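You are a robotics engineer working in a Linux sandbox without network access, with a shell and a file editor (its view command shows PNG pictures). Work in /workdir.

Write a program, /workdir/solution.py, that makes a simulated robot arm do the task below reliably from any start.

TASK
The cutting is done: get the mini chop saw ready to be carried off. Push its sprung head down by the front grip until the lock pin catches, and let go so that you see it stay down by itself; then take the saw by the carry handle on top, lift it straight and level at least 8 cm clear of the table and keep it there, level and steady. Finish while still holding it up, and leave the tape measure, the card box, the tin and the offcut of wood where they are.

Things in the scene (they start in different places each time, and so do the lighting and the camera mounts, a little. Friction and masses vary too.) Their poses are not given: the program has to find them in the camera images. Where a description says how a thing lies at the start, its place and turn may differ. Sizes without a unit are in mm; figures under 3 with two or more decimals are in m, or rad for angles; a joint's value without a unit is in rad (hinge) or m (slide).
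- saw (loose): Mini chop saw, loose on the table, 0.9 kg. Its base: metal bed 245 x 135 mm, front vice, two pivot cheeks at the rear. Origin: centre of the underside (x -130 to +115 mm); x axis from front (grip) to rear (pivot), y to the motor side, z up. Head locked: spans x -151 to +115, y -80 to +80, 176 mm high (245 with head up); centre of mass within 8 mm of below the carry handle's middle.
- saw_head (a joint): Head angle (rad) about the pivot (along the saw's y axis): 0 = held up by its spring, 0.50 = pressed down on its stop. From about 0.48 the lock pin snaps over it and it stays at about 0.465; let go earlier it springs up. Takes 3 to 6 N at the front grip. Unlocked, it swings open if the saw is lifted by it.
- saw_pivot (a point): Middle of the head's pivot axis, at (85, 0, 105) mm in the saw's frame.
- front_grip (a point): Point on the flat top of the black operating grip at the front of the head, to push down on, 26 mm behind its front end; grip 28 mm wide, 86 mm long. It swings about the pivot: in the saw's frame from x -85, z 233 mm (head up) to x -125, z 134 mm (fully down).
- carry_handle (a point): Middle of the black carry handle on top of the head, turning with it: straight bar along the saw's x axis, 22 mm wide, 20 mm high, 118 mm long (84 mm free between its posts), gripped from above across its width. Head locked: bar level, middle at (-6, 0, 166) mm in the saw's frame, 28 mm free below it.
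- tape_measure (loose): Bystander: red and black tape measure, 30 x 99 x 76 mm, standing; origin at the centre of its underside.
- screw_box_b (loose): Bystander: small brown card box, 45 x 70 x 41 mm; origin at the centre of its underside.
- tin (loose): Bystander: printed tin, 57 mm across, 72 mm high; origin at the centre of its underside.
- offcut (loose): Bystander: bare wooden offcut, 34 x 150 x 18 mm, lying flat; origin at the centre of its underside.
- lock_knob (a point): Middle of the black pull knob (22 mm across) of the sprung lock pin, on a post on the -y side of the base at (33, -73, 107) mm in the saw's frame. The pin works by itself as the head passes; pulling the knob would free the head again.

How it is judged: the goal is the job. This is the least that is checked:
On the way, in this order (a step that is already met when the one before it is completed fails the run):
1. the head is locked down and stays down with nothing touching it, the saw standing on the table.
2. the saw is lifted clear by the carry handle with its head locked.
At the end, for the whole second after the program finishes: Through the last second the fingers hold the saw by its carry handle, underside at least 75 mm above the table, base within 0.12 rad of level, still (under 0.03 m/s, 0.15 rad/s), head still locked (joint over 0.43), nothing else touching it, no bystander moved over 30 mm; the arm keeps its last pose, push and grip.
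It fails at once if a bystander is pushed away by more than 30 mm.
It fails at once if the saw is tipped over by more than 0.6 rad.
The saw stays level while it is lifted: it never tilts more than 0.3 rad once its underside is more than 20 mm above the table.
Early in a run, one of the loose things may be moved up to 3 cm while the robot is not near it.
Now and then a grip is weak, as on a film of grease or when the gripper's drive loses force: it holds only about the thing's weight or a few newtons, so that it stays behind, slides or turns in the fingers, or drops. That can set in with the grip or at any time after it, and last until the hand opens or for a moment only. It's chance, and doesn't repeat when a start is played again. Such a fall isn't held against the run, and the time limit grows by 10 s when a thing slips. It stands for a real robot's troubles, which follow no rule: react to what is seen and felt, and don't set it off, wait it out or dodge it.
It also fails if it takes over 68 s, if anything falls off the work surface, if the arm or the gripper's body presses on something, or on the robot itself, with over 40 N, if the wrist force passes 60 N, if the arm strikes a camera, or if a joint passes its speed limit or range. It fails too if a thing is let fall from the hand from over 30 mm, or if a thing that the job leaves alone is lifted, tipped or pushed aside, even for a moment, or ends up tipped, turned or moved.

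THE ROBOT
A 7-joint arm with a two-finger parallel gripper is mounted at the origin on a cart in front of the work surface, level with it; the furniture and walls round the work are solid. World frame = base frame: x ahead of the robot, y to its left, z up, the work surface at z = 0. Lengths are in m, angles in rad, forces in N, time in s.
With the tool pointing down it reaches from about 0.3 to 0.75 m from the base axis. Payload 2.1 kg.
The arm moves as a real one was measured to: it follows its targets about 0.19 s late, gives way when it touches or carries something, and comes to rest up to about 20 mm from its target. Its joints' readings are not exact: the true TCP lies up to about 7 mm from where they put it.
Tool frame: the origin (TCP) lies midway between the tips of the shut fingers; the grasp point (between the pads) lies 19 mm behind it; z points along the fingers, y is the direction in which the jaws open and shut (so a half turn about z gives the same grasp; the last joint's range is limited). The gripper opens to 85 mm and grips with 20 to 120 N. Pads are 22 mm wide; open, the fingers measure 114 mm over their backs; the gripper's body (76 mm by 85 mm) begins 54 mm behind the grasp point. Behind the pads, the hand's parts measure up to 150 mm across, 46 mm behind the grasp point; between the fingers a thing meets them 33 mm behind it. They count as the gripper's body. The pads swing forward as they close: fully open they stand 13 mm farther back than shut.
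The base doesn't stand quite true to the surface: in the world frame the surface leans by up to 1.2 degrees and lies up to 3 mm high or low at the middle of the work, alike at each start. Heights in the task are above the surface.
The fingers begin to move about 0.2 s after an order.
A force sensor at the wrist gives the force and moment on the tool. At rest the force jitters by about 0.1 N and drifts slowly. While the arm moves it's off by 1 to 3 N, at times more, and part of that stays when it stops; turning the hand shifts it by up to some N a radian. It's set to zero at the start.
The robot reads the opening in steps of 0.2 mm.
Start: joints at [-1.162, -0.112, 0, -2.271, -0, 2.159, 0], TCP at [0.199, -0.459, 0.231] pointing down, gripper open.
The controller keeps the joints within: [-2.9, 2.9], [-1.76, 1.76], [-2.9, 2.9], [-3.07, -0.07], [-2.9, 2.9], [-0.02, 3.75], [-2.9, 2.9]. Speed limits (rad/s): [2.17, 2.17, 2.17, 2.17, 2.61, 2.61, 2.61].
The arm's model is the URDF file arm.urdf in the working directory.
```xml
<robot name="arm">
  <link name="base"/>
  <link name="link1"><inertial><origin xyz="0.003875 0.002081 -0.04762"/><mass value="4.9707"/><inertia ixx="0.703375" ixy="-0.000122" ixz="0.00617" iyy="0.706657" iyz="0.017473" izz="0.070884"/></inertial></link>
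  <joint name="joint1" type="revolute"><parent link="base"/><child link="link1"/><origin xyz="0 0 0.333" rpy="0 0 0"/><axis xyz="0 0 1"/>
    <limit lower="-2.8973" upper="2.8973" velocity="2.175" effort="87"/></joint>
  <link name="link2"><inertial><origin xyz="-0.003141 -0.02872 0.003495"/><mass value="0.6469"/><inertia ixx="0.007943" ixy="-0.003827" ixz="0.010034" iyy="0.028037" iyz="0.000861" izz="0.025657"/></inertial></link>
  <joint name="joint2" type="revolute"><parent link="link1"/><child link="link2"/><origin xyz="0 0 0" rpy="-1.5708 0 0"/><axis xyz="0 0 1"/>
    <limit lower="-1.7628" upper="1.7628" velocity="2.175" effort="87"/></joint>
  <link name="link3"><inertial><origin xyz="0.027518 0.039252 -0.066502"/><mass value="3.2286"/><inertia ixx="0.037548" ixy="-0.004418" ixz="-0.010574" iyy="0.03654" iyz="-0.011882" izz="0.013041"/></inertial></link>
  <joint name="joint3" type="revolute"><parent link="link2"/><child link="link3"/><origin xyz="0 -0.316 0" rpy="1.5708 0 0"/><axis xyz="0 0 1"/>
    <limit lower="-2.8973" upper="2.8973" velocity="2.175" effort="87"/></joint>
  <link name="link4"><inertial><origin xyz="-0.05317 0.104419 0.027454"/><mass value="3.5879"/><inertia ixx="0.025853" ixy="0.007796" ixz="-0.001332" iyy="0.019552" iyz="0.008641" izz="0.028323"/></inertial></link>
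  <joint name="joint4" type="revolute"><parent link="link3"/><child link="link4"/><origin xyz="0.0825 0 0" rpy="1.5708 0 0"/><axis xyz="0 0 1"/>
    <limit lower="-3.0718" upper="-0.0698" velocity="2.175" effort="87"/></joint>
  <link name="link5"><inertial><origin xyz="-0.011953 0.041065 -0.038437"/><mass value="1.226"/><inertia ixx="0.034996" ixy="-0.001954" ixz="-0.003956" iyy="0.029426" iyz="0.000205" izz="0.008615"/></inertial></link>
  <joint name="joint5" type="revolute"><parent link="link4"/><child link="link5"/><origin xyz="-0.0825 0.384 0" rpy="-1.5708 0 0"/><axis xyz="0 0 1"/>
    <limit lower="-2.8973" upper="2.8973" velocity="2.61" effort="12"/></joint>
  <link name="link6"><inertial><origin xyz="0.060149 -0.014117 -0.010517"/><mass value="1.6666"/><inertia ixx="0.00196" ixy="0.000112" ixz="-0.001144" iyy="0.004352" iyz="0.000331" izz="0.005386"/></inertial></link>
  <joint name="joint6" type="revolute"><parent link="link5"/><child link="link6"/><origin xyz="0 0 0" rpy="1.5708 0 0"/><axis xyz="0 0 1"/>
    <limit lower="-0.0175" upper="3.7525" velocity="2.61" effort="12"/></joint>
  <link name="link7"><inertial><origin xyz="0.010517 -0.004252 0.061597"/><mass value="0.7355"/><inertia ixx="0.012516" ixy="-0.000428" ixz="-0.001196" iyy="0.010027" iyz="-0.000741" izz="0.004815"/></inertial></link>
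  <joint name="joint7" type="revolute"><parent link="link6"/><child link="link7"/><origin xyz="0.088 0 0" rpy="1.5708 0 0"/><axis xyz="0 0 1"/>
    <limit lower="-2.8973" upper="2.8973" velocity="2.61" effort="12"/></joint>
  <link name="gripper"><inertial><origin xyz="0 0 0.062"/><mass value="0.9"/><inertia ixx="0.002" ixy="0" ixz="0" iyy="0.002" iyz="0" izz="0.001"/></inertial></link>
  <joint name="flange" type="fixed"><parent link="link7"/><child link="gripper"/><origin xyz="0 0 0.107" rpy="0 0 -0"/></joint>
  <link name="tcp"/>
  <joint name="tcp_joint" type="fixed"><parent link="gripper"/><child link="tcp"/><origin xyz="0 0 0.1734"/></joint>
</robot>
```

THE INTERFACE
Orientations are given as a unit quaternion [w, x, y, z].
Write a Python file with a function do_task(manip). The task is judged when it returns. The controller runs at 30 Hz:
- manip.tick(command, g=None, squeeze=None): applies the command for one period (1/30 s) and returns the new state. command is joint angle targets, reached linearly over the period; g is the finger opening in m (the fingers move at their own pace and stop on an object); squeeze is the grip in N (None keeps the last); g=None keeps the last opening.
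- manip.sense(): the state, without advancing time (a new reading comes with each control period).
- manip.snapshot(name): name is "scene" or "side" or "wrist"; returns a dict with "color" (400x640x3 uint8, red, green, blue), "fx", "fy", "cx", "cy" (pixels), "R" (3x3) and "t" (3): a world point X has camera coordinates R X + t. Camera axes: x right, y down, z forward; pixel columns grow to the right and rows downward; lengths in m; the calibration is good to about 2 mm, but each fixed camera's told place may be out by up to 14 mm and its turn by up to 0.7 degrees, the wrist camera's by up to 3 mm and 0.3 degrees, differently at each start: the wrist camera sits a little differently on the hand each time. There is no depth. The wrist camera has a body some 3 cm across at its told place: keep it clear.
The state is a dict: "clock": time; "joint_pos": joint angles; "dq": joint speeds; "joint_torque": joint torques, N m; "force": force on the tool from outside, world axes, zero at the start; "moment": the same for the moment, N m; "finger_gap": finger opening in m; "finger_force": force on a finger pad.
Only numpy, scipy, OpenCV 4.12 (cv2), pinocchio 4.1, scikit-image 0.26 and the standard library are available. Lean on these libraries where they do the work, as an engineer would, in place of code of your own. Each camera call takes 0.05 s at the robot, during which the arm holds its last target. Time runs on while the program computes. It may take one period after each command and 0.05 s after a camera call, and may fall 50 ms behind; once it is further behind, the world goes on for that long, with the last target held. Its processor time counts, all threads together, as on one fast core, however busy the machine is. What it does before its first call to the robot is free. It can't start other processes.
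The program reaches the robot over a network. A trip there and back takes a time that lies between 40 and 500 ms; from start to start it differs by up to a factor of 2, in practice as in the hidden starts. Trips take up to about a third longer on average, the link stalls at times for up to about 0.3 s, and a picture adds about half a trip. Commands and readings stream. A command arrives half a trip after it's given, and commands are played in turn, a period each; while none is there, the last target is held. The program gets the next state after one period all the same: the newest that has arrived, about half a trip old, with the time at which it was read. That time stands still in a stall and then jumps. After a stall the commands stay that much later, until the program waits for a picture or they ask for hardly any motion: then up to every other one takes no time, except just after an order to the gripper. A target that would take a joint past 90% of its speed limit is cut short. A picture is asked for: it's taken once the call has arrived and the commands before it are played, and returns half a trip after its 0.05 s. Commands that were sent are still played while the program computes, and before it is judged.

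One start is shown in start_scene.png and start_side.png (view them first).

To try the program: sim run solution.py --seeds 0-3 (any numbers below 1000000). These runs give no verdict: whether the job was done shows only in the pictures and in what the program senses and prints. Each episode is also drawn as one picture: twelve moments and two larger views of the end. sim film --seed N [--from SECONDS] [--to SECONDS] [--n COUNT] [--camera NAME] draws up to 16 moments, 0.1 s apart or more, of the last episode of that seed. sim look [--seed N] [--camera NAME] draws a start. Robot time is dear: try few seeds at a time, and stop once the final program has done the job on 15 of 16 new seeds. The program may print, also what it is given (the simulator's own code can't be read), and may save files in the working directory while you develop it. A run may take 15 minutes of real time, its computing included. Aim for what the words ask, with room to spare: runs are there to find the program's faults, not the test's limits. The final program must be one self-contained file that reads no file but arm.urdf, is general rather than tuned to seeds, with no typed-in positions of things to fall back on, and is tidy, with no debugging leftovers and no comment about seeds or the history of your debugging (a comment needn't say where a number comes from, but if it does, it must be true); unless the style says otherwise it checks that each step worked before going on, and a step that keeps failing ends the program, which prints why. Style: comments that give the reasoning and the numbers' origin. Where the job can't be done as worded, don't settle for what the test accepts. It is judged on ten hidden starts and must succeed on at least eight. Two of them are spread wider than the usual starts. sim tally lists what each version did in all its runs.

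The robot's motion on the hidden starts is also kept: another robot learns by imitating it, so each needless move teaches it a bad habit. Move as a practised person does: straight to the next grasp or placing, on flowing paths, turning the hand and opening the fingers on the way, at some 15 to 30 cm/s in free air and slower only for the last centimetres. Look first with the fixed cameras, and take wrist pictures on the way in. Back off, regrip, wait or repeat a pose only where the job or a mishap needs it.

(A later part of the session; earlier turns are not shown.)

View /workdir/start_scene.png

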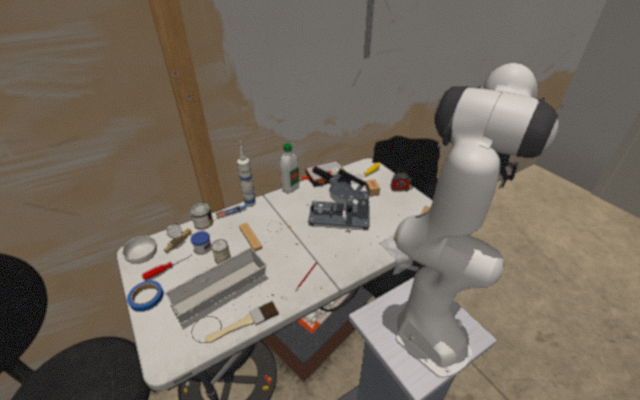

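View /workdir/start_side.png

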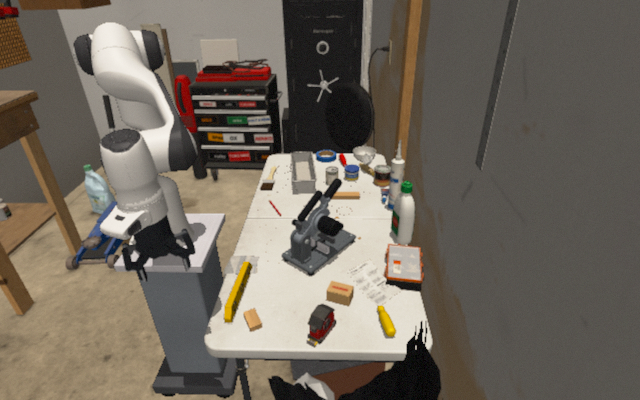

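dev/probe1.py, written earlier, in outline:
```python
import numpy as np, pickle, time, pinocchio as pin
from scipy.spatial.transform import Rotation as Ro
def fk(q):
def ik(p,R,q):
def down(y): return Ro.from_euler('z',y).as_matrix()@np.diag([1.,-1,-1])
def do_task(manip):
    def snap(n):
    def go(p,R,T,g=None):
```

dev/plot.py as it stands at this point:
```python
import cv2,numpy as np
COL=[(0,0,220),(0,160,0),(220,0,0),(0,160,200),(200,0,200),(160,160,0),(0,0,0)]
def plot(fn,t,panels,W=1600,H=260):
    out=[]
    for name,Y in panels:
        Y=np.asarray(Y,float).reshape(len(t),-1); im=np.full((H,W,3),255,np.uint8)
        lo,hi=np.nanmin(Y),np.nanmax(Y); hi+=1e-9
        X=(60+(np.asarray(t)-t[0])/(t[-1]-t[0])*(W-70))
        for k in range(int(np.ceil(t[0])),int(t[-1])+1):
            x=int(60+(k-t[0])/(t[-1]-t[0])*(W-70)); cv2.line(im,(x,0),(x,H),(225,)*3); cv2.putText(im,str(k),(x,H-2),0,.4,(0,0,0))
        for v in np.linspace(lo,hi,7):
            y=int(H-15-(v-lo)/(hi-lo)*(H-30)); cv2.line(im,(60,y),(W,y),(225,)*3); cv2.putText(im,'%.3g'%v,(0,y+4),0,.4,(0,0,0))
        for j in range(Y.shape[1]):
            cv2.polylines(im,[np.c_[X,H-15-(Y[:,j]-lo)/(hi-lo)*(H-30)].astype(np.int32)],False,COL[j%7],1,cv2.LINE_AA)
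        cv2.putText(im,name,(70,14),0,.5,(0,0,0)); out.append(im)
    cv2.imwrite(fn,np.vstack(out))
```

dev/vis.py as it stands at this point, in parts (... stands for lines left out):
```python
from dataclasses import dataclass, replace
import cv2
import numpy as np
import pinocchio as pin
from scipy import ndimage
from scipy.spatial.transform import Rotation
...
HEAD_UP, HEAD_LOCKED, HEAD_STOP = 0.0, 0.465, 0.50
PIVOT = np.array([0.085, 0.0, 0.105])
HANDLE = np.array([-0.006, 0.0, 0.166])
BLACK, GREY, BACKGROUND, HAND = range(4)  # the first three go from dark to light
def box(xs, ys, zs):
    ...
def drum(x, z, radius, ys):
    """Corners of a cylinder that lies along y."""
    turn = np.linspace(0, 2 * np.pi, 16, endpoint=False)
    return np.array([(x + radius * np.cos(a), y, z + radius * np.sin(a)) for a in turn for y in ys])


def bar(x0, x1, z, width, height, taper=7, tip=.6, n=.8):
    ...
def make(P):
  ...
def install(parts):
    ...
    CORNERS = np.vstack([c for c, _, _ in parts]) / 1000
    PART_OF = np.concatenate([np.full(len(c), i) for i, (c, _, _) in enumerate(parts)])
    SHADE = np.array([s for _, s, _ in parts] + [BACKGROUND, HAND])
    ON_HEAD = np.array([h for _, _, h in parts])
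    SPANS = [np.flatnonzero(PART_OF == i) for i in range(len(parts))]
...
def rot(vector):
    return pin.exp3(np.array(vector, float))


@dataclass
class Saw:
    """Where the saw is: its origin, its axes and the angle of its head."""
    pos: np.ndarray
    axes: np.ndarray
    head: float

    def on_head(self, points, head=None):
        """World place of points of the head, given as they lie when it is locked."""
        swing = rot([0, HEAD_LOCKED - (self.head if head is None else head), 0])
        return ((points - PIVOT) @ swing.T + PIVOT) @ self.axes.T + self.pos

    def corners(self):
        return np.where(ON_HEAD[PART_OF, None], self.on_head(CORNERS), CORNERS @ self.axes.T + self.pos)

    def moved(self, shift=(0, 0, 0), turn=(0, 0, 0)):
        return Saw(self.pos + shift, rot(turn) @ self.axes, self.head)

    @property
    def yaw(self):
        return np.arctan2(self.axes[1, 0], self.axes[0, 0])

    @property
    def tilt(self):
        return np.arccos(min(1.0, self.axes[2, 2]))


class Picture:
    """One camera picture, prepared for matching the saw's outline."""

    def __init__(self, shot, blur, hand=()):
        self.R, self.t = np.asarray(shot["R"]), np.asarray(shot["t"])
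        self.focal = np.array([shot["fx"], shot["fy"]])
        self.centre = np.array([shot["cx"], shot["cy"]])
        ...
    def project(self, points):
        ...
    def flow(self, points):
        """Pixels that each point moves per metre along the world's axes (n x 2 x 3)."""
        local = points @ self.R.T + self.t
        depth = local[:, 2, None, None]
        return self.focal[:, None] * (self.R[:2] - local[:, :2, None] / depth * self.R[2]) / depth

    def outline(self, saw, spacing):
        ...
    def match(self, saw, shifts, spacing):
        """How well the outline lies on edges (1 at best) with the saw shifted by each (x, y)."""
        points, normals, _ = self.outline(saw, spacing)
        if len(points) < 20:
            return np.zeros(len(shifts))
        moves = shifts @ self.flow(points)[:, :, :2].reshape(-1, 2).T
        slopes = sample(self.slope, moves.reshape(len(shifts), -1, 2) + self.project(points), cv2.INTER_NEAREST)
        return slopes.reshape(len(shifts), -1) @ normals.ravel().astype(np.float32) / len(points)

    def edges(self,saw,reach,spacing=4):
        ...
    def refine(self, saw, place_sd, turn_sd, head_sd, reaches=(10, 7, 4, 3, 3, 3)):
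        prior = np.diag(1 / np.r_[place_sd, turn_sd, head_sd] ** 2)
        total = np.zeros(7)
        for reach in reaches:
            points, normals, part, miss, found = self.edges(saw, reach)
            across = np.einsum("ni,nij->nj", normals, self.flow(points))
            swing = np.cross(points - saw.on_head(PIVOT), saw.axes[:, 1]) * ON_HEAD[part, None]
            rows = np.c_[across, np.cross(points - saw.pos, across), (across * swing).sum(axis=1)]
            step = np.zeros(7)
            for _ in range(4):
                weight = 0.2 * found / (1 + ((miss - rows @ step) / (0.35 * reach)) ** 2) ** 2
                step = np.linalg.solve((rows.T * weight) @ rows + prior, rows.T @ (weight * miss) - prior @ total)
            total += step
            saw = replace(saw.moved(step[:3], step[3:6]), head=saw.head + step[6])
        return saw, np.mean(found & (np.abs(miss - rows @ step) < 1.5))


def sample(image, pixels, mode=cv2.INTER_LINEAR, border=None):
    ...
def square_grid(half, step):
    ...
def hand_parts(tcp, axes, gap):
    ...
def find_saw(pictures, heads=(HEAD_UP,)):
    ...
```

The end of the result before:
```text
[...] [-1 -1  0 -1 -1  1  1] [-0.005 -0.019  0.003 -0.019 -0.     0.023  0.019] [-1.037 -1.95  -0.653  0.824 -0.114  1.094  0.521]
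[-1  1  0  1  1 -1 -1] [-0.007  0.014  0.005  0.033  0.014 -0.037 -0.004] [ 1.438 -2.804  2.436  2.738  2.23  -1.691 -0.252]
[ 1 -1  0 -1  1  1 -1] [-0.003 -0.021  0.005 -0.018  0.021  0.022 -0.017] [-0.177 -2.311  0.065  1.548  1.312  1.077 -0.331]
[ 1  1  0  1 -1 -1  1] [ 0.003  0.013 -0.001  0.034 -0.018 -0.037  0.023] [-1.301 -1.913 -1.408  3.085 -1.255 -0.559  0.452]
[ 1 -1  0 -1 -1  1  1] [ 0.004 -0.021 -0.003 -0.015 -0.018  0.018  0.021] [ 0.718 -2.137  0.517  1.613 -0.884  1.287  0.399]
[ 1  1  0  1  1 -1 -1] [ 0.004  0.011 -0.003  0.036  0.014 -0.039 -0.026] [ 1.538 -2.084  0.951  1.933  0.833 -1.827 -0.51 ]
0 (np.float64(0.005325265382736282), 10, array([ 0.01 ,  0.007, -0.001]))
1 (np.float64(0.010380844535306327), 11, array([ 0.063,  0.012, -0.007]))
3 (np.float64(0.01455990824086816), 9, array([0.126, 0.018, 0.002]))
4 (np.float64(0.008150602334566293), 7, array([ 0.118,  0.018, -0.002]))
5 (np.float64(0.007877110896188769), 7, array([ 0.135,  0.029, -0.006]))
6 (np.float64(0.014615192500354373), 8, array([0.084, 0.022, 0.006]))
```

```bash
cd /workdir; cat > solution.py <<'E'
"""Lock the mini chop saw's head down, then lift the saw by its carry handle and hold it.

The saw is found by matching the outline of a 3-D model to the edges in the pictures: roughly
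in the two fixed cameras, then exactly in the wrist camera on the way to each contact. The wrist
camera's told pose comes from the same joint readings that steer the arm, so their error drops out.
Lengths are in m, angles in rad and forces in N, unless a comment says otherwise.
"""
from collections import deque
from dataclasses import dataclass, replace

import cv2
import numpy as np
import pinocchio as pin
from scipy import ndimage
from scipy.optimize import lsq_linear

cv2.setNumThreads(1)  # processor time is counted over all threads, so more gain nothing

UP = np.array([0.0, 0.0, 1.0])


class Failure(Exception):
    """A step keeps failing, or going on would not be safe."""


def rot(vector):
    return pin.exp3(np.array(vector, float))


# ------------------------------------------------------------------------------------ the saw

# From the task's description. Points are in the saw's frame, with the head locked.
HEAD_UP, HEAD_LOCKED, HEAD_STOP = 0.0, 0.465, 0.50
HEAD_LOCKED_MIN = 0.43
PIVOT = np.array([0.085, 0.0, 0.105])
HANDLE = np.array([-0.006, 0.0, 0.166])
HANDLE_WIDTH = 0.022
FRONT_GRIP = PIVOT + rot([0, HEAD_STOP - HEAD_LOCKED, 0]) @ (np.array([-0.125, 0.0, 0.134]) - PIVOT)

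BLACK, GREY, BACKGROUND, HAND = range(4)  # the first three run from dark to light
RING = np.array([(np.cos(a), np.sin(a)) for a in np.arange(16) * np.pi / 8])


def box(xs, ys, zs):
    return np.array([(x, y, z) for x in xs for y in ys for z in zs], float)


def drum(x, z, radius, ys):
    """Corners of a cylinder that lies along y."""
    return np.array([(x + u, y, z + v) for u, v in radius * RING for y in ys])


def bar(x0, x1, z, width, height):
    """Corners (mm) of a bar along x, between round and square in section, with tapered ends."""
    section = np.sign(RING) * np.abs(RING) ** 0.77 * (width / 2, height / 2)
    stations = ((x0, 0.72), (x0 + 7, 1), (x1 - 7, 1), (x1, 0.72))
    return np.array([(x, k * u, z + k * v) for x, k in stations for u, v in section])


# Convex parts as (corners in mm, shade, turns with the head). The main sizes are the task's;
# the others were measured in wrist pictures of the saw taken from several sides.
PARTS = [
    (np.vstack([box((-130, 115), (-67.5, 67.5), (7.5, 18)),
                box((-126, 111), (-63.5, 63.5), (23,))]), GREY, False),                    # bed
    *[(np.vstack([drum(85, 105, 20, ys), box((62, 108), ys, (23,))]), GREY, False)
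      for ys in ((15, 26), (-26, -15))],                                                   # cheeks
    (box((22, 44), (-60, -35), (23, 118)), GREY, False),                                   # lock post
    (drum(33, 107, 11, (-79, -66)), BLACK, False),                                         # lock knob
    (drum(0, 36, 11, (-129, -114))[:, [1, 0, 2]], BLACK, False),                           # vice knob
    (drum(0, 85, 43, (-11, 11)), GREY, True),                                              # blade guard
    (drum(2, 89, 29, (11, 25)), GREY, True),                                               # gearbox
    (drum(2, 89, 27, (25, 80)), BLACK, True),                                              # motor
    (np.vstack([drum(85, 105, 18, (-14, 14)), drum(40, 110, 14, (-11, 11))]), GREY, True),  # hinge arm
    *[(box(xs, (-8, 8), (120, 157)), GREY, True) for xs in ((-63, -48), (36, 51))],        # handle posts
    (bar(-151, -68, 123, 28, 25.5), BLACK, True),                                          # front grip
    (bar(-64, 53, 166, 22, 20), BLACK, True),                                              # carry handle
]
CORNERS = np.vstack([corners for corners, _, _ in PARTS]) / 1000
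PART_OF = np.repeat(np.arange(len(PARTS)), [len(corners) for corners, _, _ in PARTS])
CORNERS_OF = [np.flatnonzero(PART_OF == part) for part in range(len(PARTS))]
ON_HEAD = np.array([on_head for _, _, on_head in PARTS])
# A drawing of the saw labels each pixel with its part's number, or with one of these two.
BACKGROUND_LABEL, HAND_LABEL = len(PARTS), len(PARTS) + 1
SHADE = np.array([shade for _, shade, _ in PARTS] + [BACKGROUND, HAND])


@dataclass
class Saw:
    """The saw's origin and axes in the world, and the angle of its head."""
    pos: np.ndarray
    axes: np.ndarray
    head: float

    def on_head(self, points, head=None):
        """Where points of the head are in the world, now or at another head angle."""
        swing = rot([0, HEAD_LOCKED - (self.head if head is None else head), 0])
        return ((points - PIVOT) @ swing.T + PIVOT) @ self.axes.T + self.pos

    def corners(self):
        return np.where(ON_HEAD[PART_OF, None], self.on_head(CORNERS), CORNERS @ self.axes.T + self.pos)

    def moved(self, shift=(0, 0, 0), turn=(0, 0, 0)):
        return Saw(self.pos + shift, rot(turn) @ self.axes, self.head)

    @property
    def yaw(self):
        return np.arctan2(self.axes[1, 0], self.axes[0, 0])

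    @property
    def tilt(self):
        return np.arccos(min(1.0, self.axes[2, 2]))

    @property
    def locked(self):
        return self.head > HEAD_LOCKED_MIN


# ------------------------------------------------------------------------------------- seeing

def sample(image, pixels, mode=cv2.INTER_LINEAR, outside=0):
    return cv2.remap(image, pixels.astype(np.float32), None, mode, borderValue=outside)


def square_grid(half, step):
    line = np.arange(-half, half + step / 2, step)
    return np.stack(np.meshgrid(line, line, indexing="ij"), axis=-1)


def hand_in_wrist_view(gap):
    """Convex pieces, in the wrist camera's frame, that cover the hand at this finger opening.

    The mount is the one read from a wrist picture's calibration. It differs by some mm from
    start to start, so the pieces are a little larger than the hand.
    """
    tip, inner = -0.013 * (gap / 0.085) ** 2, gap / 2 - 0.005
    finger = box((-0.013, 0.013), (inner, inner + 0.018), (tip, tip - 0.045))
    link = np.vstack([box((-0.016, 0.016), (inner, inner + 0.028), (tip - 0.035,)),
                      box((-0.02, 0.02), (0.015, 0.08), (-0.085,))])
    palm = box((-0.022, 0.022), (-0.06, 0.06), (-0.084,))
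    place, axes = (-0.069, 0, -0.143), rot([0, 0.28, 0]) @ rot([0, 0, -np.pi / 2])
    return [(piece - place) @ axes for piece in (finger, finger * (1, -1, 1), link, link * (1, -1, 1), palm)]


class Picture:
    """One camera picture, prepared for matching the saw's outline."""

    def __init__(self, shot, blur, hand=()):
        """blur (pixels) sets how far from an edge the outline still scores."""
        self.R, self.t = np.asarray(shot["R"]), np.asarray(shot["t"])
        self.focal = np.array([shot["fx"], shot["fy"]])
        self.centre = np.array([shot["cx"], shot["cy"]])
        self.hand = [cv2.convexHull(self.project((piece - self.t) @ self.R).astype(np.int32)) for piece in hand]
        # The saw has no colour, so the brightest channel makes coloured things light beside it.
        # Stretching takes out exposure and haze; the root brings out edges that lie in shadow.
        red, green, blue = cv2.split(np.asarray(shot["color"]))
        value = cv2.max(cv2.max(red, green), blue).astype(np.float32)
        dark, light = np.percentile(value[::4, ::4], (0.5, 99))
        self.light = np.sqrt(np.clip((value - dark) / max(light - dark, 1), 0, 1) + 0.03).astype(np.float32)
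        self.sharp = cv2.GaussianBlur(self.light, (0, 0), 0.8)
        # Any clear edge counts as nearly 1, so that a few strong ones can't outvote the shape.
        soft = cv2.GaussianBlur(self.light, (0, 0), blur)
        gx, gy = (cv2.Sobel(soft, cv2.CV_32F, *order, scale=blur / 8) for order in ((1, 0), (0, 1)))
        self.slope = cv2.merge([gx, gy]) / (cv2.magnitude(gx, gy) + 0.03)[..., None]

    def project(self, points):
        local = points @ self.R.T + self.t
        return local[..., :2] / np.maximum(local[..., 2:], 0.01) * self.focal + self.centre

    def flow(self, points):
        """Pixels that each point moves per metre along the world's axes (n x 2 x 3)."""
        local = points @ self.R.T + self.t
        depth = local[:, 2, None, None]
        return self.focal[:, None] * (self.R[:2] - local[:, :2, None] / depth * self.R[2]) / depth

    def outline(self, saw, spacing):
        """World points, outward image normals and part numbers, every `spacing` pixels along
        the edges at which a part of the saw is seen against something lighter."""
        corners = saw.corners()
        pixels = self.project(corners).astype(np.float32)
        away = np.bincount(PART_OF, np.linalg.norm(corners + self.t @ self.R, axis=1)) / np.bincount(PART_OF)
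        away[0] = np.inf  # all cameras look from above, so the bed hides nothing
        drawing = np.full(self.light.shape, BACKGROUND_LABEL, np.uint8)
        starts, ends = [], []
        for part in np.argsort(-away):
            own = CORNERS_OF[part]
            hull = own[cv2.convexHull(pixels[own], returnPoints=False)[:, 0]]
            cv2.fillConvexPoly(drawing, (pixels[hull] * 16).astype(np.int32), int(part), shift=4)
            starts += [hull]
            ends += [hull[1:], hull[:1]]
        for hull in self.hand:
            cv2.fillConvexPoly(drawing, hull, HAND_LABEL)

        starts, ends = np.concatenate(starts), np.concatenate(ends)
        sides = pixels[ends] - pixels[starts]
        lengths = np.linalg.norm(sides, axis=1)
        run = np.cumsum(lengths)
        marks = np.arange(spacing / 2, run[-1], spacing)[:30000]  # cv2.remap takes 32767 at most
        side = np.searchsorted(run, marks)
        share = ((run[side] - marks) / lengths[side])[:, None]
        points = share * corners[starts[side]] + (1 - share) * corners[ends[side]]
        normals = sides[side][:, ::-1] * (1, -1) / lengths[side, None]
        parts = PART_OF[starts[side]]
        beside = self.project(points) + np.multiply.outer((-1.5, 2.5), normals)
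        inside, outside = sample(drawing, beside, cv2.INTER_NEAREST, HAND_LABEL)
        seen = (inside == parts) & (SHADE[outside] > SHADE[parts]) & (outside != HAND_LABEL)
        return points[seen], normals[seen], parts[seen]

    def match(self, saw, shifts, spacing):
        """How well the outline lies on edges (1 at best) with the saw shifted by each (x, y)."""
        points, normals, _ = self.outline(saw, spacing)
        if len(points) < 20:
            return np.zeros(len(shifts))
        depth_row, moved = self.R[2], np.c_[shifts, np.zeros(len(shifts))]
        moves = (shifts @ self.flow(points)[:, :, :2].reshape(-1, 2).T).reshape(len(shifts), -1, 2)
        depth = points @ depth_row + self.t[2]
        moves *= (depth / np.maximum(depth + (moved @ depth_row)[:, None], 0.01))[..., None]
        slopes = sample(self.slope, moves + self.project(points), cv2.INTER_NEAREST)
        return slopes.reshape(len(shifts), -1) @ normals.ravel() / len(points)

    def edge_offsets(self, points, normals, reach):
        """Pixels along each normal to the best dark-to-light step, and whether there is one."""
        steps = np.arange(-reach - 1.5, reach + 2)
        profiles = self.project(points)[:, None] + steps[:, None] * normals[:, None]
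        rise = np.diff(sample(self.sharp, profiles, outside=np.nan), axis=1)
        rise = np.nan_to_num(rise)
        before, mid, after = rise[:, :-2], rise[:, 1:-1], rise[:, 2:]
        # Among clear steps the nearest wins: a shadow's edge is often stronger than the saw's.
        offsets = np.arange(-reach, reach + 1)
        merit = ((mid >= before) & (mid > after)) * np.minimum(mid, 0.06) * np.exp(-0.5 * (offsets / reach) ** 2)
        best = np.arange(len(points)), merit.argmax(axis=1)
        bend = np.minimum(before[best] - 2 * mid[best] + after[best], -1e-6)
        return offsets[best[1]] + np.clip(0.5 * (before[best] - after[best]) / bend, -0.5, 0.5), merit[best] > 0.012

    def refine(self, saw, spread):
        """Fit the saw's place, turn and head angle to the edges by robust Gauss-Newton steps.

        spread is how far each of these seven may be expected to lie from the given saw.
        Returns the fitted saw and the share of its outline that lies within 1.5 pixels of an edge.
        """
        prior = np.diag(1 / np.square(spread))
        total = np.zeros(7)
        for reach in (16, 12, 8, 6, 4, 3, 3):
            points, normals, parts = self.outline(saw, 4)
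            if len(points) < 50:
                return saw, 0.0
            miss, found = self.edge_offsets(points, normals, reach)
            across = np.einsum("ni,nij->nj", normals, self.flow(points))
            swing = np.cross(points - saw.on_head(PIVOT), saw.axes[:, 1]) * ON_HEAD[parts, None]
            rows = np.c_[across, np.cross(points - saw.pos, across), (across * swing).sum(axis=1)]
            step = np.zeros(7)
            for _ in range(4):
                # Neighbouring points err alike, so five of them count as one good to a pixel.
                weight = 0.2 * found / (1 + ((miss - rows @ step) / (0.35 * reach)) ** 2) ** 2
                step = np.linalg.solve((rows.T * weight) @ rows + prior, rows.T @ (weight * miss) - prior @ total)
            total += step
            saw = replace(saw.moved(step[:3], step[3:6]), head=saw.head + step[6])
        return saw, np.mean(found & (np.abs(miss - rows @ step) < 1.5))


def find_saw(manip):
    """Search the arm's reach for the saw in both fixed cameras; good to about 2 cm and 0.1 rad."""
    pictures = [Picture(manip.snapshot(name), blur=2) for name in ("scene", "side")]
    # Likely places are those where a column as tall as the saw's body looks dark to both cameras.
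    cells = square_grid(0.75, 0.01)
    radius = np.linalg.norm(cells, axis=-1)
    columns = np.vstack([np.dstack([cells, np.full(radius.shape, z)]) for z in (0.02, 0.06, 0.10, 0.14)])
    lightest = np.max([sample(cv2.blur(p.light, (13, 13)), p.project(columns), outside=1) for p in pictures], axis=0)
    dark = (1 - lightest.reshape(4, *radius.shape).mean(axis=0)) * (radius < 0.75) * (cells[..., 0] > 0.3)
    peaks = (dark == ndimage.maximum_filter(dark, 13)) & (dark > 0)
    places = cells[peaks][np.argsort(-dark[peaks])[:6]]

    grid = square_grid(0.08, 0.008)
    best_score, best = 0.0, None
    for place in places:
        for yaw in np.arange(36) * np.pi / 18:
            saw = Saw(np.r_[place, 0], rot(yaw * UP), HEAD_UP)
            maps = np.array([p.match(saw, grid.reshape(-1, 2), 4).reshape(grid.shape[:2]) for p in pictures])
            # The cameras' told poses are out, so each may see the saw up to 16 mm from the
            # common place; the plain maps break the ties that this leaves.
            near = ndimage.maximum_filter(maps, (1, 5, 5)).mean(axis=0)
            at = np.unravel_index((near + 0.1 * maps.mean(axis=0)).argmax(), near.shape)
            if near[at] > best_score:
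                best_score, best = near[at], saw.moved(np.r_[grid[at], 0])
        # In 80 test scenes the true pose scored 0.57 or more, and wrong headings 0.44 or less.
        if best_score > 0.5:
            break
    return best if best_score > 0.4 else None


# How far the fit may stray (x, y, z; roll, pitch, yaw; head). The table and the arm's readings
# are true to some mm and about a degree; in the fingers the saw can slide and turn.
SPREAD_ON_TABLE = (0.02, 0.02, 0.008, 0.02, 0.02, 0.1, 0.03)
SPREAD_IN_HAND = (0.02, 0.02, 0.02, 0.1, 0.1, 0.05, 0.03)
GOOD_FIT = 0.6


def locate_on_table(picture, guess):
    """The standing saw's exact pose from a wrist picture, or None if it isn't seen."""
    # The first search covers the fixed cameras' error and a nudge of 3 cm. The second is for
    # a saw that fell or was knocked, and tries the head both ways.
    likely = HEAD_LOCKED if guess.locked else HEAD_UP
    for half, turns, heads in ((0.06, np.linspace(-0.24, 0.24, 9), [likely]),
                               (0.11, np.linspace(-0.9, 0.9, 25), [HEAD_UP, HEAD_LOCKED])):
        shifts = square_grid(half, 0.004).reshape(-1, 2)
        trials = [Saw(guess.pos, rot((guess.yaw + turn) * UP), head) for turn in turns for head in heads]
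        scores = np.array([picture.match(trial, shifts, 12) for trial in trials])
        trial, shift = np.unravel_index(scores.argmax(), scores.shape)
        saw, fit = picture.refine(trials[trial].moved(np.r_[shifts[shift], 0]), SPREAD_ON_TABLE)
        if fit > GOOD_FIT:
            return saw
    return None


# ------------------------------------------------------------------------------------- moving

RATE = 30
FREE_SPEED, NEAR_SPEED, TOUCH_SPEED = 0.28, 0.15, 0.05
TURN_SPEED = 1.5
FORCE_LIMIT = 30.0  # well inside the 40 and 60 N at which the job fails
START_JOINTS = np.array([-1.162, -0.112, 0, -2.271, 0, 2.159, 0])


class Arm:
    """Moves the TCP along smooth paths with the tool pointing down."""

    # Joint 3 stays at zero: six joints are enough, and the elbow keeps upright. Joint 4 stays
    # bent short of the straight arm (-0.47), where the solution would jump; beyond that reach
    # the tool leans outward instead.
    FREE = [0, 1, 3, 4, 5, 6]
    LOW = np.array([-2.8, -1.7, -3.0, -2.8, 0.05, -2.8])
    HIGH = np.array([2.8, 1.7, -0.75, 2.8, 3.65, 2.8])

    def __init__(self, manip):
        self.model = pin.buildModelFromUrdf("arm.urdf")
        self.data = self.model.createData()
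        self.frame = self.model.getFrameId("tcp")
        self.manip = manip
        self.state = manip.sense()
        self.command = np.array(self.state["joint_pos"], float)
        pos, axes = self.forward(self.command)
        self.goal = np.r_[pos, np.arctan2(axes[1, 0], axes[0, 0])]  # x, y, z and the hand's yaw
        self.trim = np.zeros(6)  # shift and turn added to the goal against sag and joint friction
        self.sent = deque(maxlen=RATE)  # a second's commanded poses: more than lag plus round trip
        self.forces = deque([self.state["force"]], maxlen=4)
        self.zero_force()

    def forward(self, joints):
        pin.framesForwardKinematics(self.model, self.data, np.asarray(joints, float))
        pose = self.data.oMf[self.frame]
        return pose.translation.copy(), pose.rotation.copy()

    def inverse(self, pos, axes):
        """The joints for a pose near the last one. Place counts before turn: 1 rad as 30 mm."""
        joints, weight = self.command.copy(), np.repeat([1.0, 0.03], 3)
        for _ in range(3):
            at, turned = self.forward(joints)
            error = np.r_[pos - at, pin.log3(axes @ turned.T)]
            jacobian = pin.computeFrameJacobian(self.model, self.data, joints, self.frame, pin.LOCAL_WORLD_ALIGNED)
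            room = self.LOW - joints[self.FREE], self.HIGH - joints[self.FREE]
            joints[self.FREE] += lsq_linear(weight[:, None] * jacobian[:, self.FREE], weight * error, room, "bvls").x
        return joints

    @property
    def tcp(self):
        return self.forward(self.state["joint_pos"])[0]

    @property
    def gap(self):
        return self.state["finger_gap"]

    @property
    def force(self):
        """Force on the tool since the last zeroing, averaged against the jitter of motion."""
        return np.mean(self.forces, axis=0) - self.bias

    def zero_force(self):
        """Turning the hand shifts the reading by several N, so it's zeroed before each contact."""
        self.bias = np.mean(self.forces, axis=0)

    def update_trim(self):
        """Learn how far the arm stays off its commands.

        The delay is unknown and changes, so the reading is compared with the nearest of the
        recent commands, and only across the path: along it, an offset can't be told from lag.
        """
        pos, axes = self.forward(self.state["joint_pos"])
        places = np.array([place for place, _ in self.sent])
        nearest = np.linalg.norm(places - self.trim[:3] - pos, axis=1).argmin()
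        place, turned = self.sent[nearest]
        change = np.r_[place - pos, pin.log3(turned @ axes.T)] - self.trim
        along = places[min(nearest + 2, len(places) - 1)] - places[max(nearest - 2, 0)]
        change[:3] -= along * (along @ change[:3]) / (along @ along + 1e-8)
        limit = np.repeat([0.02, 0.05], 3)  # the arm rests up to 20 mm from its target
        self.trim = np.clip(self.trim + 0.08 * change, -limit, limit)

    def step(self, goal, gap=None, squeeze=None, trim=False):
        """Command one period. trim is for free air only: contact would be taken for sag."""
        self.goal = goal
        axes = rot(self.trim[3:]) @ rot(goal[3] * UP) @ np.diag([1.0, -1.0, -1.0])
        joints = self.inverse(goal[:3] + self.trim[:3], axes)
        change = joints - self.command
        self.command = self.command + change / max(1.0, np.abs(change).max() * RATE / 1.7)  # limits: 2.17 rad/s
        self.sent.append(self.forward(self.command))
        self.state = self.manip.tick(self.command, gap, squeeze)
        self.forces.append(self.state["force"])
        if trim:
            self.update_trim()

    def plan(self, legs, yaw=None, blend=0.5):
        """Goals, one a period, through legs of (end point, speed), turning to yaw on the way.

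        Averaging the constant-speed legs over `blend` seconds rounds the corners and eases
        the start and the end.
        """
        points = np.array([self.goal[:3]] + [point for point, _ in legs])
        lengths = np.linalg.norm(np.diff(points, axis=0), axis=1)
        times = np.r_[0, np.cumsum(lengths / [speed for _, speed in legs] + 1e-6)]
        turn = 0.0 if yaw is None else yaw - self.goal[3]
        times *= max(1.0, abs(turn) / TURN_SPEED / times[-1])
        run = np.r_[0, np.cumsum(lengths + 1e-9)]
        knots = np.c_[points, self.goal[3] + turn * run / run[-1]]
        window = np.hanning(round(blend * RATE) + 2)[1:-1]
        clock = np.arange(2 - len(window), np.ceil(times[-1] * RATE) + len(window)) / RATE
        return np.transpose([np.convolve(np.interp(clock, times, column), window / window.sum(), "valid")
                             for column in knots.T])

    def follow(self, path, until=None, gap=None, squeeze=None, gap_from=0, trim=False):
        """Follow the goals, ordering the fingers from step gap_from on. True if `until` stopped it."""
        for index, goal in enumerate(path):
            order = (gap, squeeze) if index >= gap_from else (None, None)
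            self.step(goal, *order, trim=trim)
            if until and until():
                return True
        return False

    def hold(self, seconds, until=None, **order):
        return self.follow([self.goal] * round(seconds * RATE), until, **order)

    def look(self):
        shot = self.manip.snapshot("wrist")
        self.state = self.manip.sense()
        self.forces.extend([self.state["force"]] * self.forces.maxlen)
        return Picture(shot, blur=3.5, hand=hand_in_wrist_view(self.gap))


# ------------------------------------------------------------------------------------ the job

OPEN, SHUT = 0.085, 0.0
SQUEEZE = 90.0
TRIES = 4
CLEAR_HEIGHT = 0.29
LIFT = 0.12
STOP_FORCE = 10.0


def hand_yaw(saw):
    """The jaws lie across the saw. Of the two ways, this one turns the last joint least and
    keeps the wrist camera on the robot's side, away from the wall."""
    bearing = np.arctan2(saw.pos[1], saw.pos[0])
    return bearing + (saw.yaw - bearing + np.pi / 2) % np.pi - np.pi / 2


def aligned_yaw(arm, saw):
    """The yaw across the saw that is nearest to the hand's present one."""
    return arm.goal[3] + (saw.yaw - arm.goal[3] + np.pi / 2) % np.pi - np.pi / 2


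def push_point(saw, head):
    """TCP with the fingertips' front edge, which meets the sloping grip first, on the push point."""
    return saw.on_head(FRONT_GRIP, head) + 0.009 * saw.axes[:, 0]


def grasp_point(saw):
    """TCP with the bar 23 mm up the pads: deep, yet 15 mm clear of the guard under the bar."""
    return saw.on_head(HANDLE) - 0.023 * UP


def see_saw(arm, guess):
    for _ in range(2):
        saw = locate_on_table(arm.look(), guess)
        if saw:
            return saw
    raise Failure("the wrist camera does not see the saw where it should be")


def go_above_grip(arm, saw):
    start, end = arm.goal[:3], push_point(saw, HEAD_UP) + 0.08 * UP
    via = (start + end) / 2
    via[2] = max(via[2], CLEAR_HEIGHT + 0.01)
    path = arm.plan([(via, FREE_SPEED), (end, FREE_SPEED)], hand_yaw(saw), blend=0.6)
    arm.follow(path, gap=SHUT, squeeze=40.0, gap_from=len(path) // 4, trim=True)
    return see_saw(arm, saw)


def press_head(arm, saw):
    arm.zero_force()
    stop = push_point(saw, HEAD_STOP)

    def on_stop():
        return arm.force[2] > STOP_FORCE

    arc = [(push_point(saw, head), 0.11) for head in np.linspace(0, HEAD_STOP - 0.03, 8)]
    legs = [(push_point(saw, HEAD_UP) + 0.02 * UP, NEAR_SPEED), *arc, (stop - 0.012 * UP, TOUCH_SPEED)]
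    stopped = False
    for goal in arm.plan(legs, aligned_yaw(arm, saw), blend=0.4):
        arm.step(goal, trim=arm.tcp[2] > arc[0][0][2])
        if on_stop():
            return True
    return arm.follow(arm.plan([(stop - 0.04 * UP, 0.015)], blend=0.1), on_stop)


def go_above_handle(arm, saw):
    saw = replace(saw, head=HEAD_LOCKED)
    end = grasp_point(saw) + 0.075 * UP
    via = np.r_[arm.goal[:2] + 0.1 * (end - arm.goal[:3])[:2], end[2] - 0.015]
    path = arm.plan([(via, NEAR_SPEED), (end, 0.2)])
    free = np.argmax(path[:, 2] > push_point(saw, HEAD_LOCKED)[2] + 0.015)
    arm.follow(path[:free])
    arm.follow(path[free:free + 12], gap=OPEN)
    arm.follow(path[free + 12:], trim=True)
    return see_saw(arm, saw)


def grip_handle(arm, saw):
    arm.zero_force()
    end = grasp_point(saw)
    path = arm.plan([(end + 0.04 * UP, NEAR_SPEED), (end + 0.01 * UP, 0.12), (end, TOUCH_SPEED)], aligned_yaw(arm, saw), blend=0.4)
    arm.follow(path, gap=SHUT, squeeze=SQUEEZE, gap_from=len(path) - 5, trim=True)
    arm.hold(2.0, lambda: arm.gap < HANDLE_WIDTH + 0.005 and arm.state["finger_force"] > 0.5 * SQUEEZE)


def do_task(manip):
    arm = Arm(manip)
    saw = find_saw(manip)
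    saw = go_above_grip(arm, saw)
    print(press_head(arm, saw), arm.tcp - push_point(saw, HEAD_STOP))
    saw = go_above_handle(arm, saw)
    if not saw.locked: return
    grip_handle(arm, saw)
    t0 = arm.tcp
    print(t0 - grasp_point(saw))
    arm.follow(arm.plan([(arm.goal[:3] + 0.02 * UP, 0.06), (arm.goal[:3] + LIFT * UP, NEAR_SPEED)]))
    for _ in range(2):
        arm.hold(0.6)
        p = arm.look()
        p.refine(saw.moved(arm.tcp - t0), SPREAD_IN_HAND)
E
cat > dev/wrap.py <<'E'

# ---- development logging
import pickle as _pk, time as _tm, traceback as _tb
_task=do_task; _L=dict(ticks=[],pics=[],fits=[]); _ref=Picture.refine; _step=Arm.step
np.set_printoptions(precision=4,suppress=True,linewidth=160)
def _refine(self,saw,spread):
    s,f=_ref(self,saw,spread)
    print('  fit t=%.2f q=%.2f'%(_L['ticks'][-1][1]['clock'],f),s.pos,'yaw %.3f tilt %.3f head %.3f'%(s.yaw,s.tilt,s.head),'moved',s.on_head(HANDLE)-saw.on_head(HANDLE))
    _L['fits'].append((len(_L['pics'])-1,(saw.pos,saw.axes,saw.head),(s.pos,s.axes,s.head),f)); return s,f
Picture.refine=_refine
def _st(self,goal,*a,**k):
    _L['goal']=(np.array(goal),self.trim.copy()); return _step(self,goal,*a,**k)
Arm.step=_st
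class _M:
    def __init__(s,m): s.m=m
    def sense(s): return s.m.sense()
    def tick(s,c,g=None,squeeze=None):
        g,squeeze=_inject(s,g,squeeze)
        r=s.m.tick(c,g,squeeze); _L['ticks'].append((np.array(c),r,g,_L.get('goal'))); return r
    def snapshot(s,n):
        t=s.m.sense()['clock']; d=s.m.snapshot(n); _L['pics'].append(dict(d,name=n,state=s.m.sense(),t0=t)); return d
def _inject(s,g,sq): return g,sq
def do_task(manip):
    try: _task(_M(manip))
    except Exception: print(_tb.format_exc())
    fn='data/run_%d.pkl'%int(_tm.time()*10%1e7); print('  log',fn,'snap %.2f'%(_L['pics'][1]['state']['clock']-_L['pics'][1]['t0']))
    _pk.dump(_L,open(fn,'wb'))
E
cat > dev/go.sh <<'E'
cd /workdir; cat solution.py dev/wrap.py $2 > dev/logged.py; sim run dev/logged.py --seeds $1
E
cat > dev/show.py <<'E'
import sys,glob,os;sys.path[:0]=['dev','.']
import pickle,numpy as np,cv2,pinocchio as pin
from probe1 import fk
from plot import plot
import solution as S
def load(f): return pickle.load(open(f,'rb'))
def overlay(L):
    ims=[]
    for i,g,s,f in L['fits']:
        d=L['pics'][i];p=S.Picture(d,3,S.hand_in_wrist_view(d['state']['finger_gap']));s=S.Saw(*s)
        im=(255*(d['color'][...,::-1]/255.)**.6).astype(np.uint8).copy();pts,n,_=p.outline(s,4);m,ff=p.edge_offsets(pts,n,3)
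        for u,a,b in zip(p.project(pts),m,ff): cv2.circle(im,tuple(u.round().astype(int).tolist()),1,(0,255,0) if b and abs(a)<1.5 else (0,0,255),-1)
        cv2.polylines(im,p.hand,True,(255,0,0));ims.append(im)
    return ims
def grid(ims,w=3):
    ims=ims+[ims[0]*0]*(-len(ims)%w);return np.vstack([np.hstack(ims[i:i+w]) for i in range(0,len(ims),w)])
if __name__=='__main__':
    fs=sorted(glob.glob('data/run_*'),key=os.path.getmtime);f=sys.argv[1] if len(sys.argv)>1 else fs[-1]
    L=load(f);T=L['ticks'];t=np.array([k[1]['clock'] for k in T]);P=np.array([fk(k[1]['joint_pos'])[0] for k in T]);G=np.array([k[3][0] for k in T])
    R=[fk(k[1]['joint_pos'])[1] for k in T]
    v=[np.linalg.norm((fk(k[1]['joint_pos']+1e-3*k[1]['dq'])[0]-p)*1e3) for k,p in zip(T,P)]
    plot('dev/p.png',t,[('F',[k[1]['force'] for k in T]),('M',[k[1]['moment'] for k in T]),('z, goal',np.c_[P[:,2],G[:,2]]),('err',np.clip(P-G[:,:3],-.02,.02)),('trim',[k[3][1]*[1,1,1,.3,.3,.3] for k in T]),('tilt',[r[:2,2] for r in R]),('speed',v),('gap mm, ff',[(k[1]['finger_gap']*1e3,k[1]['finger_force']) for k in T])],H=190)
    cv2.imwrite('dev/m.png',grid(overlay(L),2))
E
bash dev/go.sh 1 && python3 dev/show.py
```

View /workdir/dev/p.png

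View /workdir/dev/m.png

```text
seed 1: ran (14.68 s, 0.13 s of it while the program computed)
  peaks (forces smoothed over 0.04 s; joint_speed as a share of its limit): {'wrist_N': 12.45, 'joint_speed': 0.3}
  printed:
      fit t=3.39 q=0.95 [ 0.6708 -0.0237  0.0086] yaw -0.842 tilt 0.004 head 0.001 moved [0.003  0.0024 0.0085]
    True [ 0.0014  0.0016 -0.0041]
      fit t=8.47 q=0.84 [ 0.6691 -0.0214  0.0086] yaw -0.838 tilt 0.020 head 0.451 moved [0.0004 0.     0.0012]
    [ 0.0024  0.0008 -0.0013]
      fit t=12.40 q=0.82 [ 0.6694 -0.0198  0.1074] yaw -0.836 tilt 0.037 head 0.434 moved [-0.0011  0.0014  0.0002]
      fit t=13.17 q=0.82 [ 0.6694 -0.0197  0.1074] yaw -0.836 tilt 0.037 head 0.434 moved [-0.0011  0.0014  0.0002]
      log data/run_2158426.pkl snap 0.17
seed 1 drawn, picture: /workdir/pics/film_3_1.png
1 run
```

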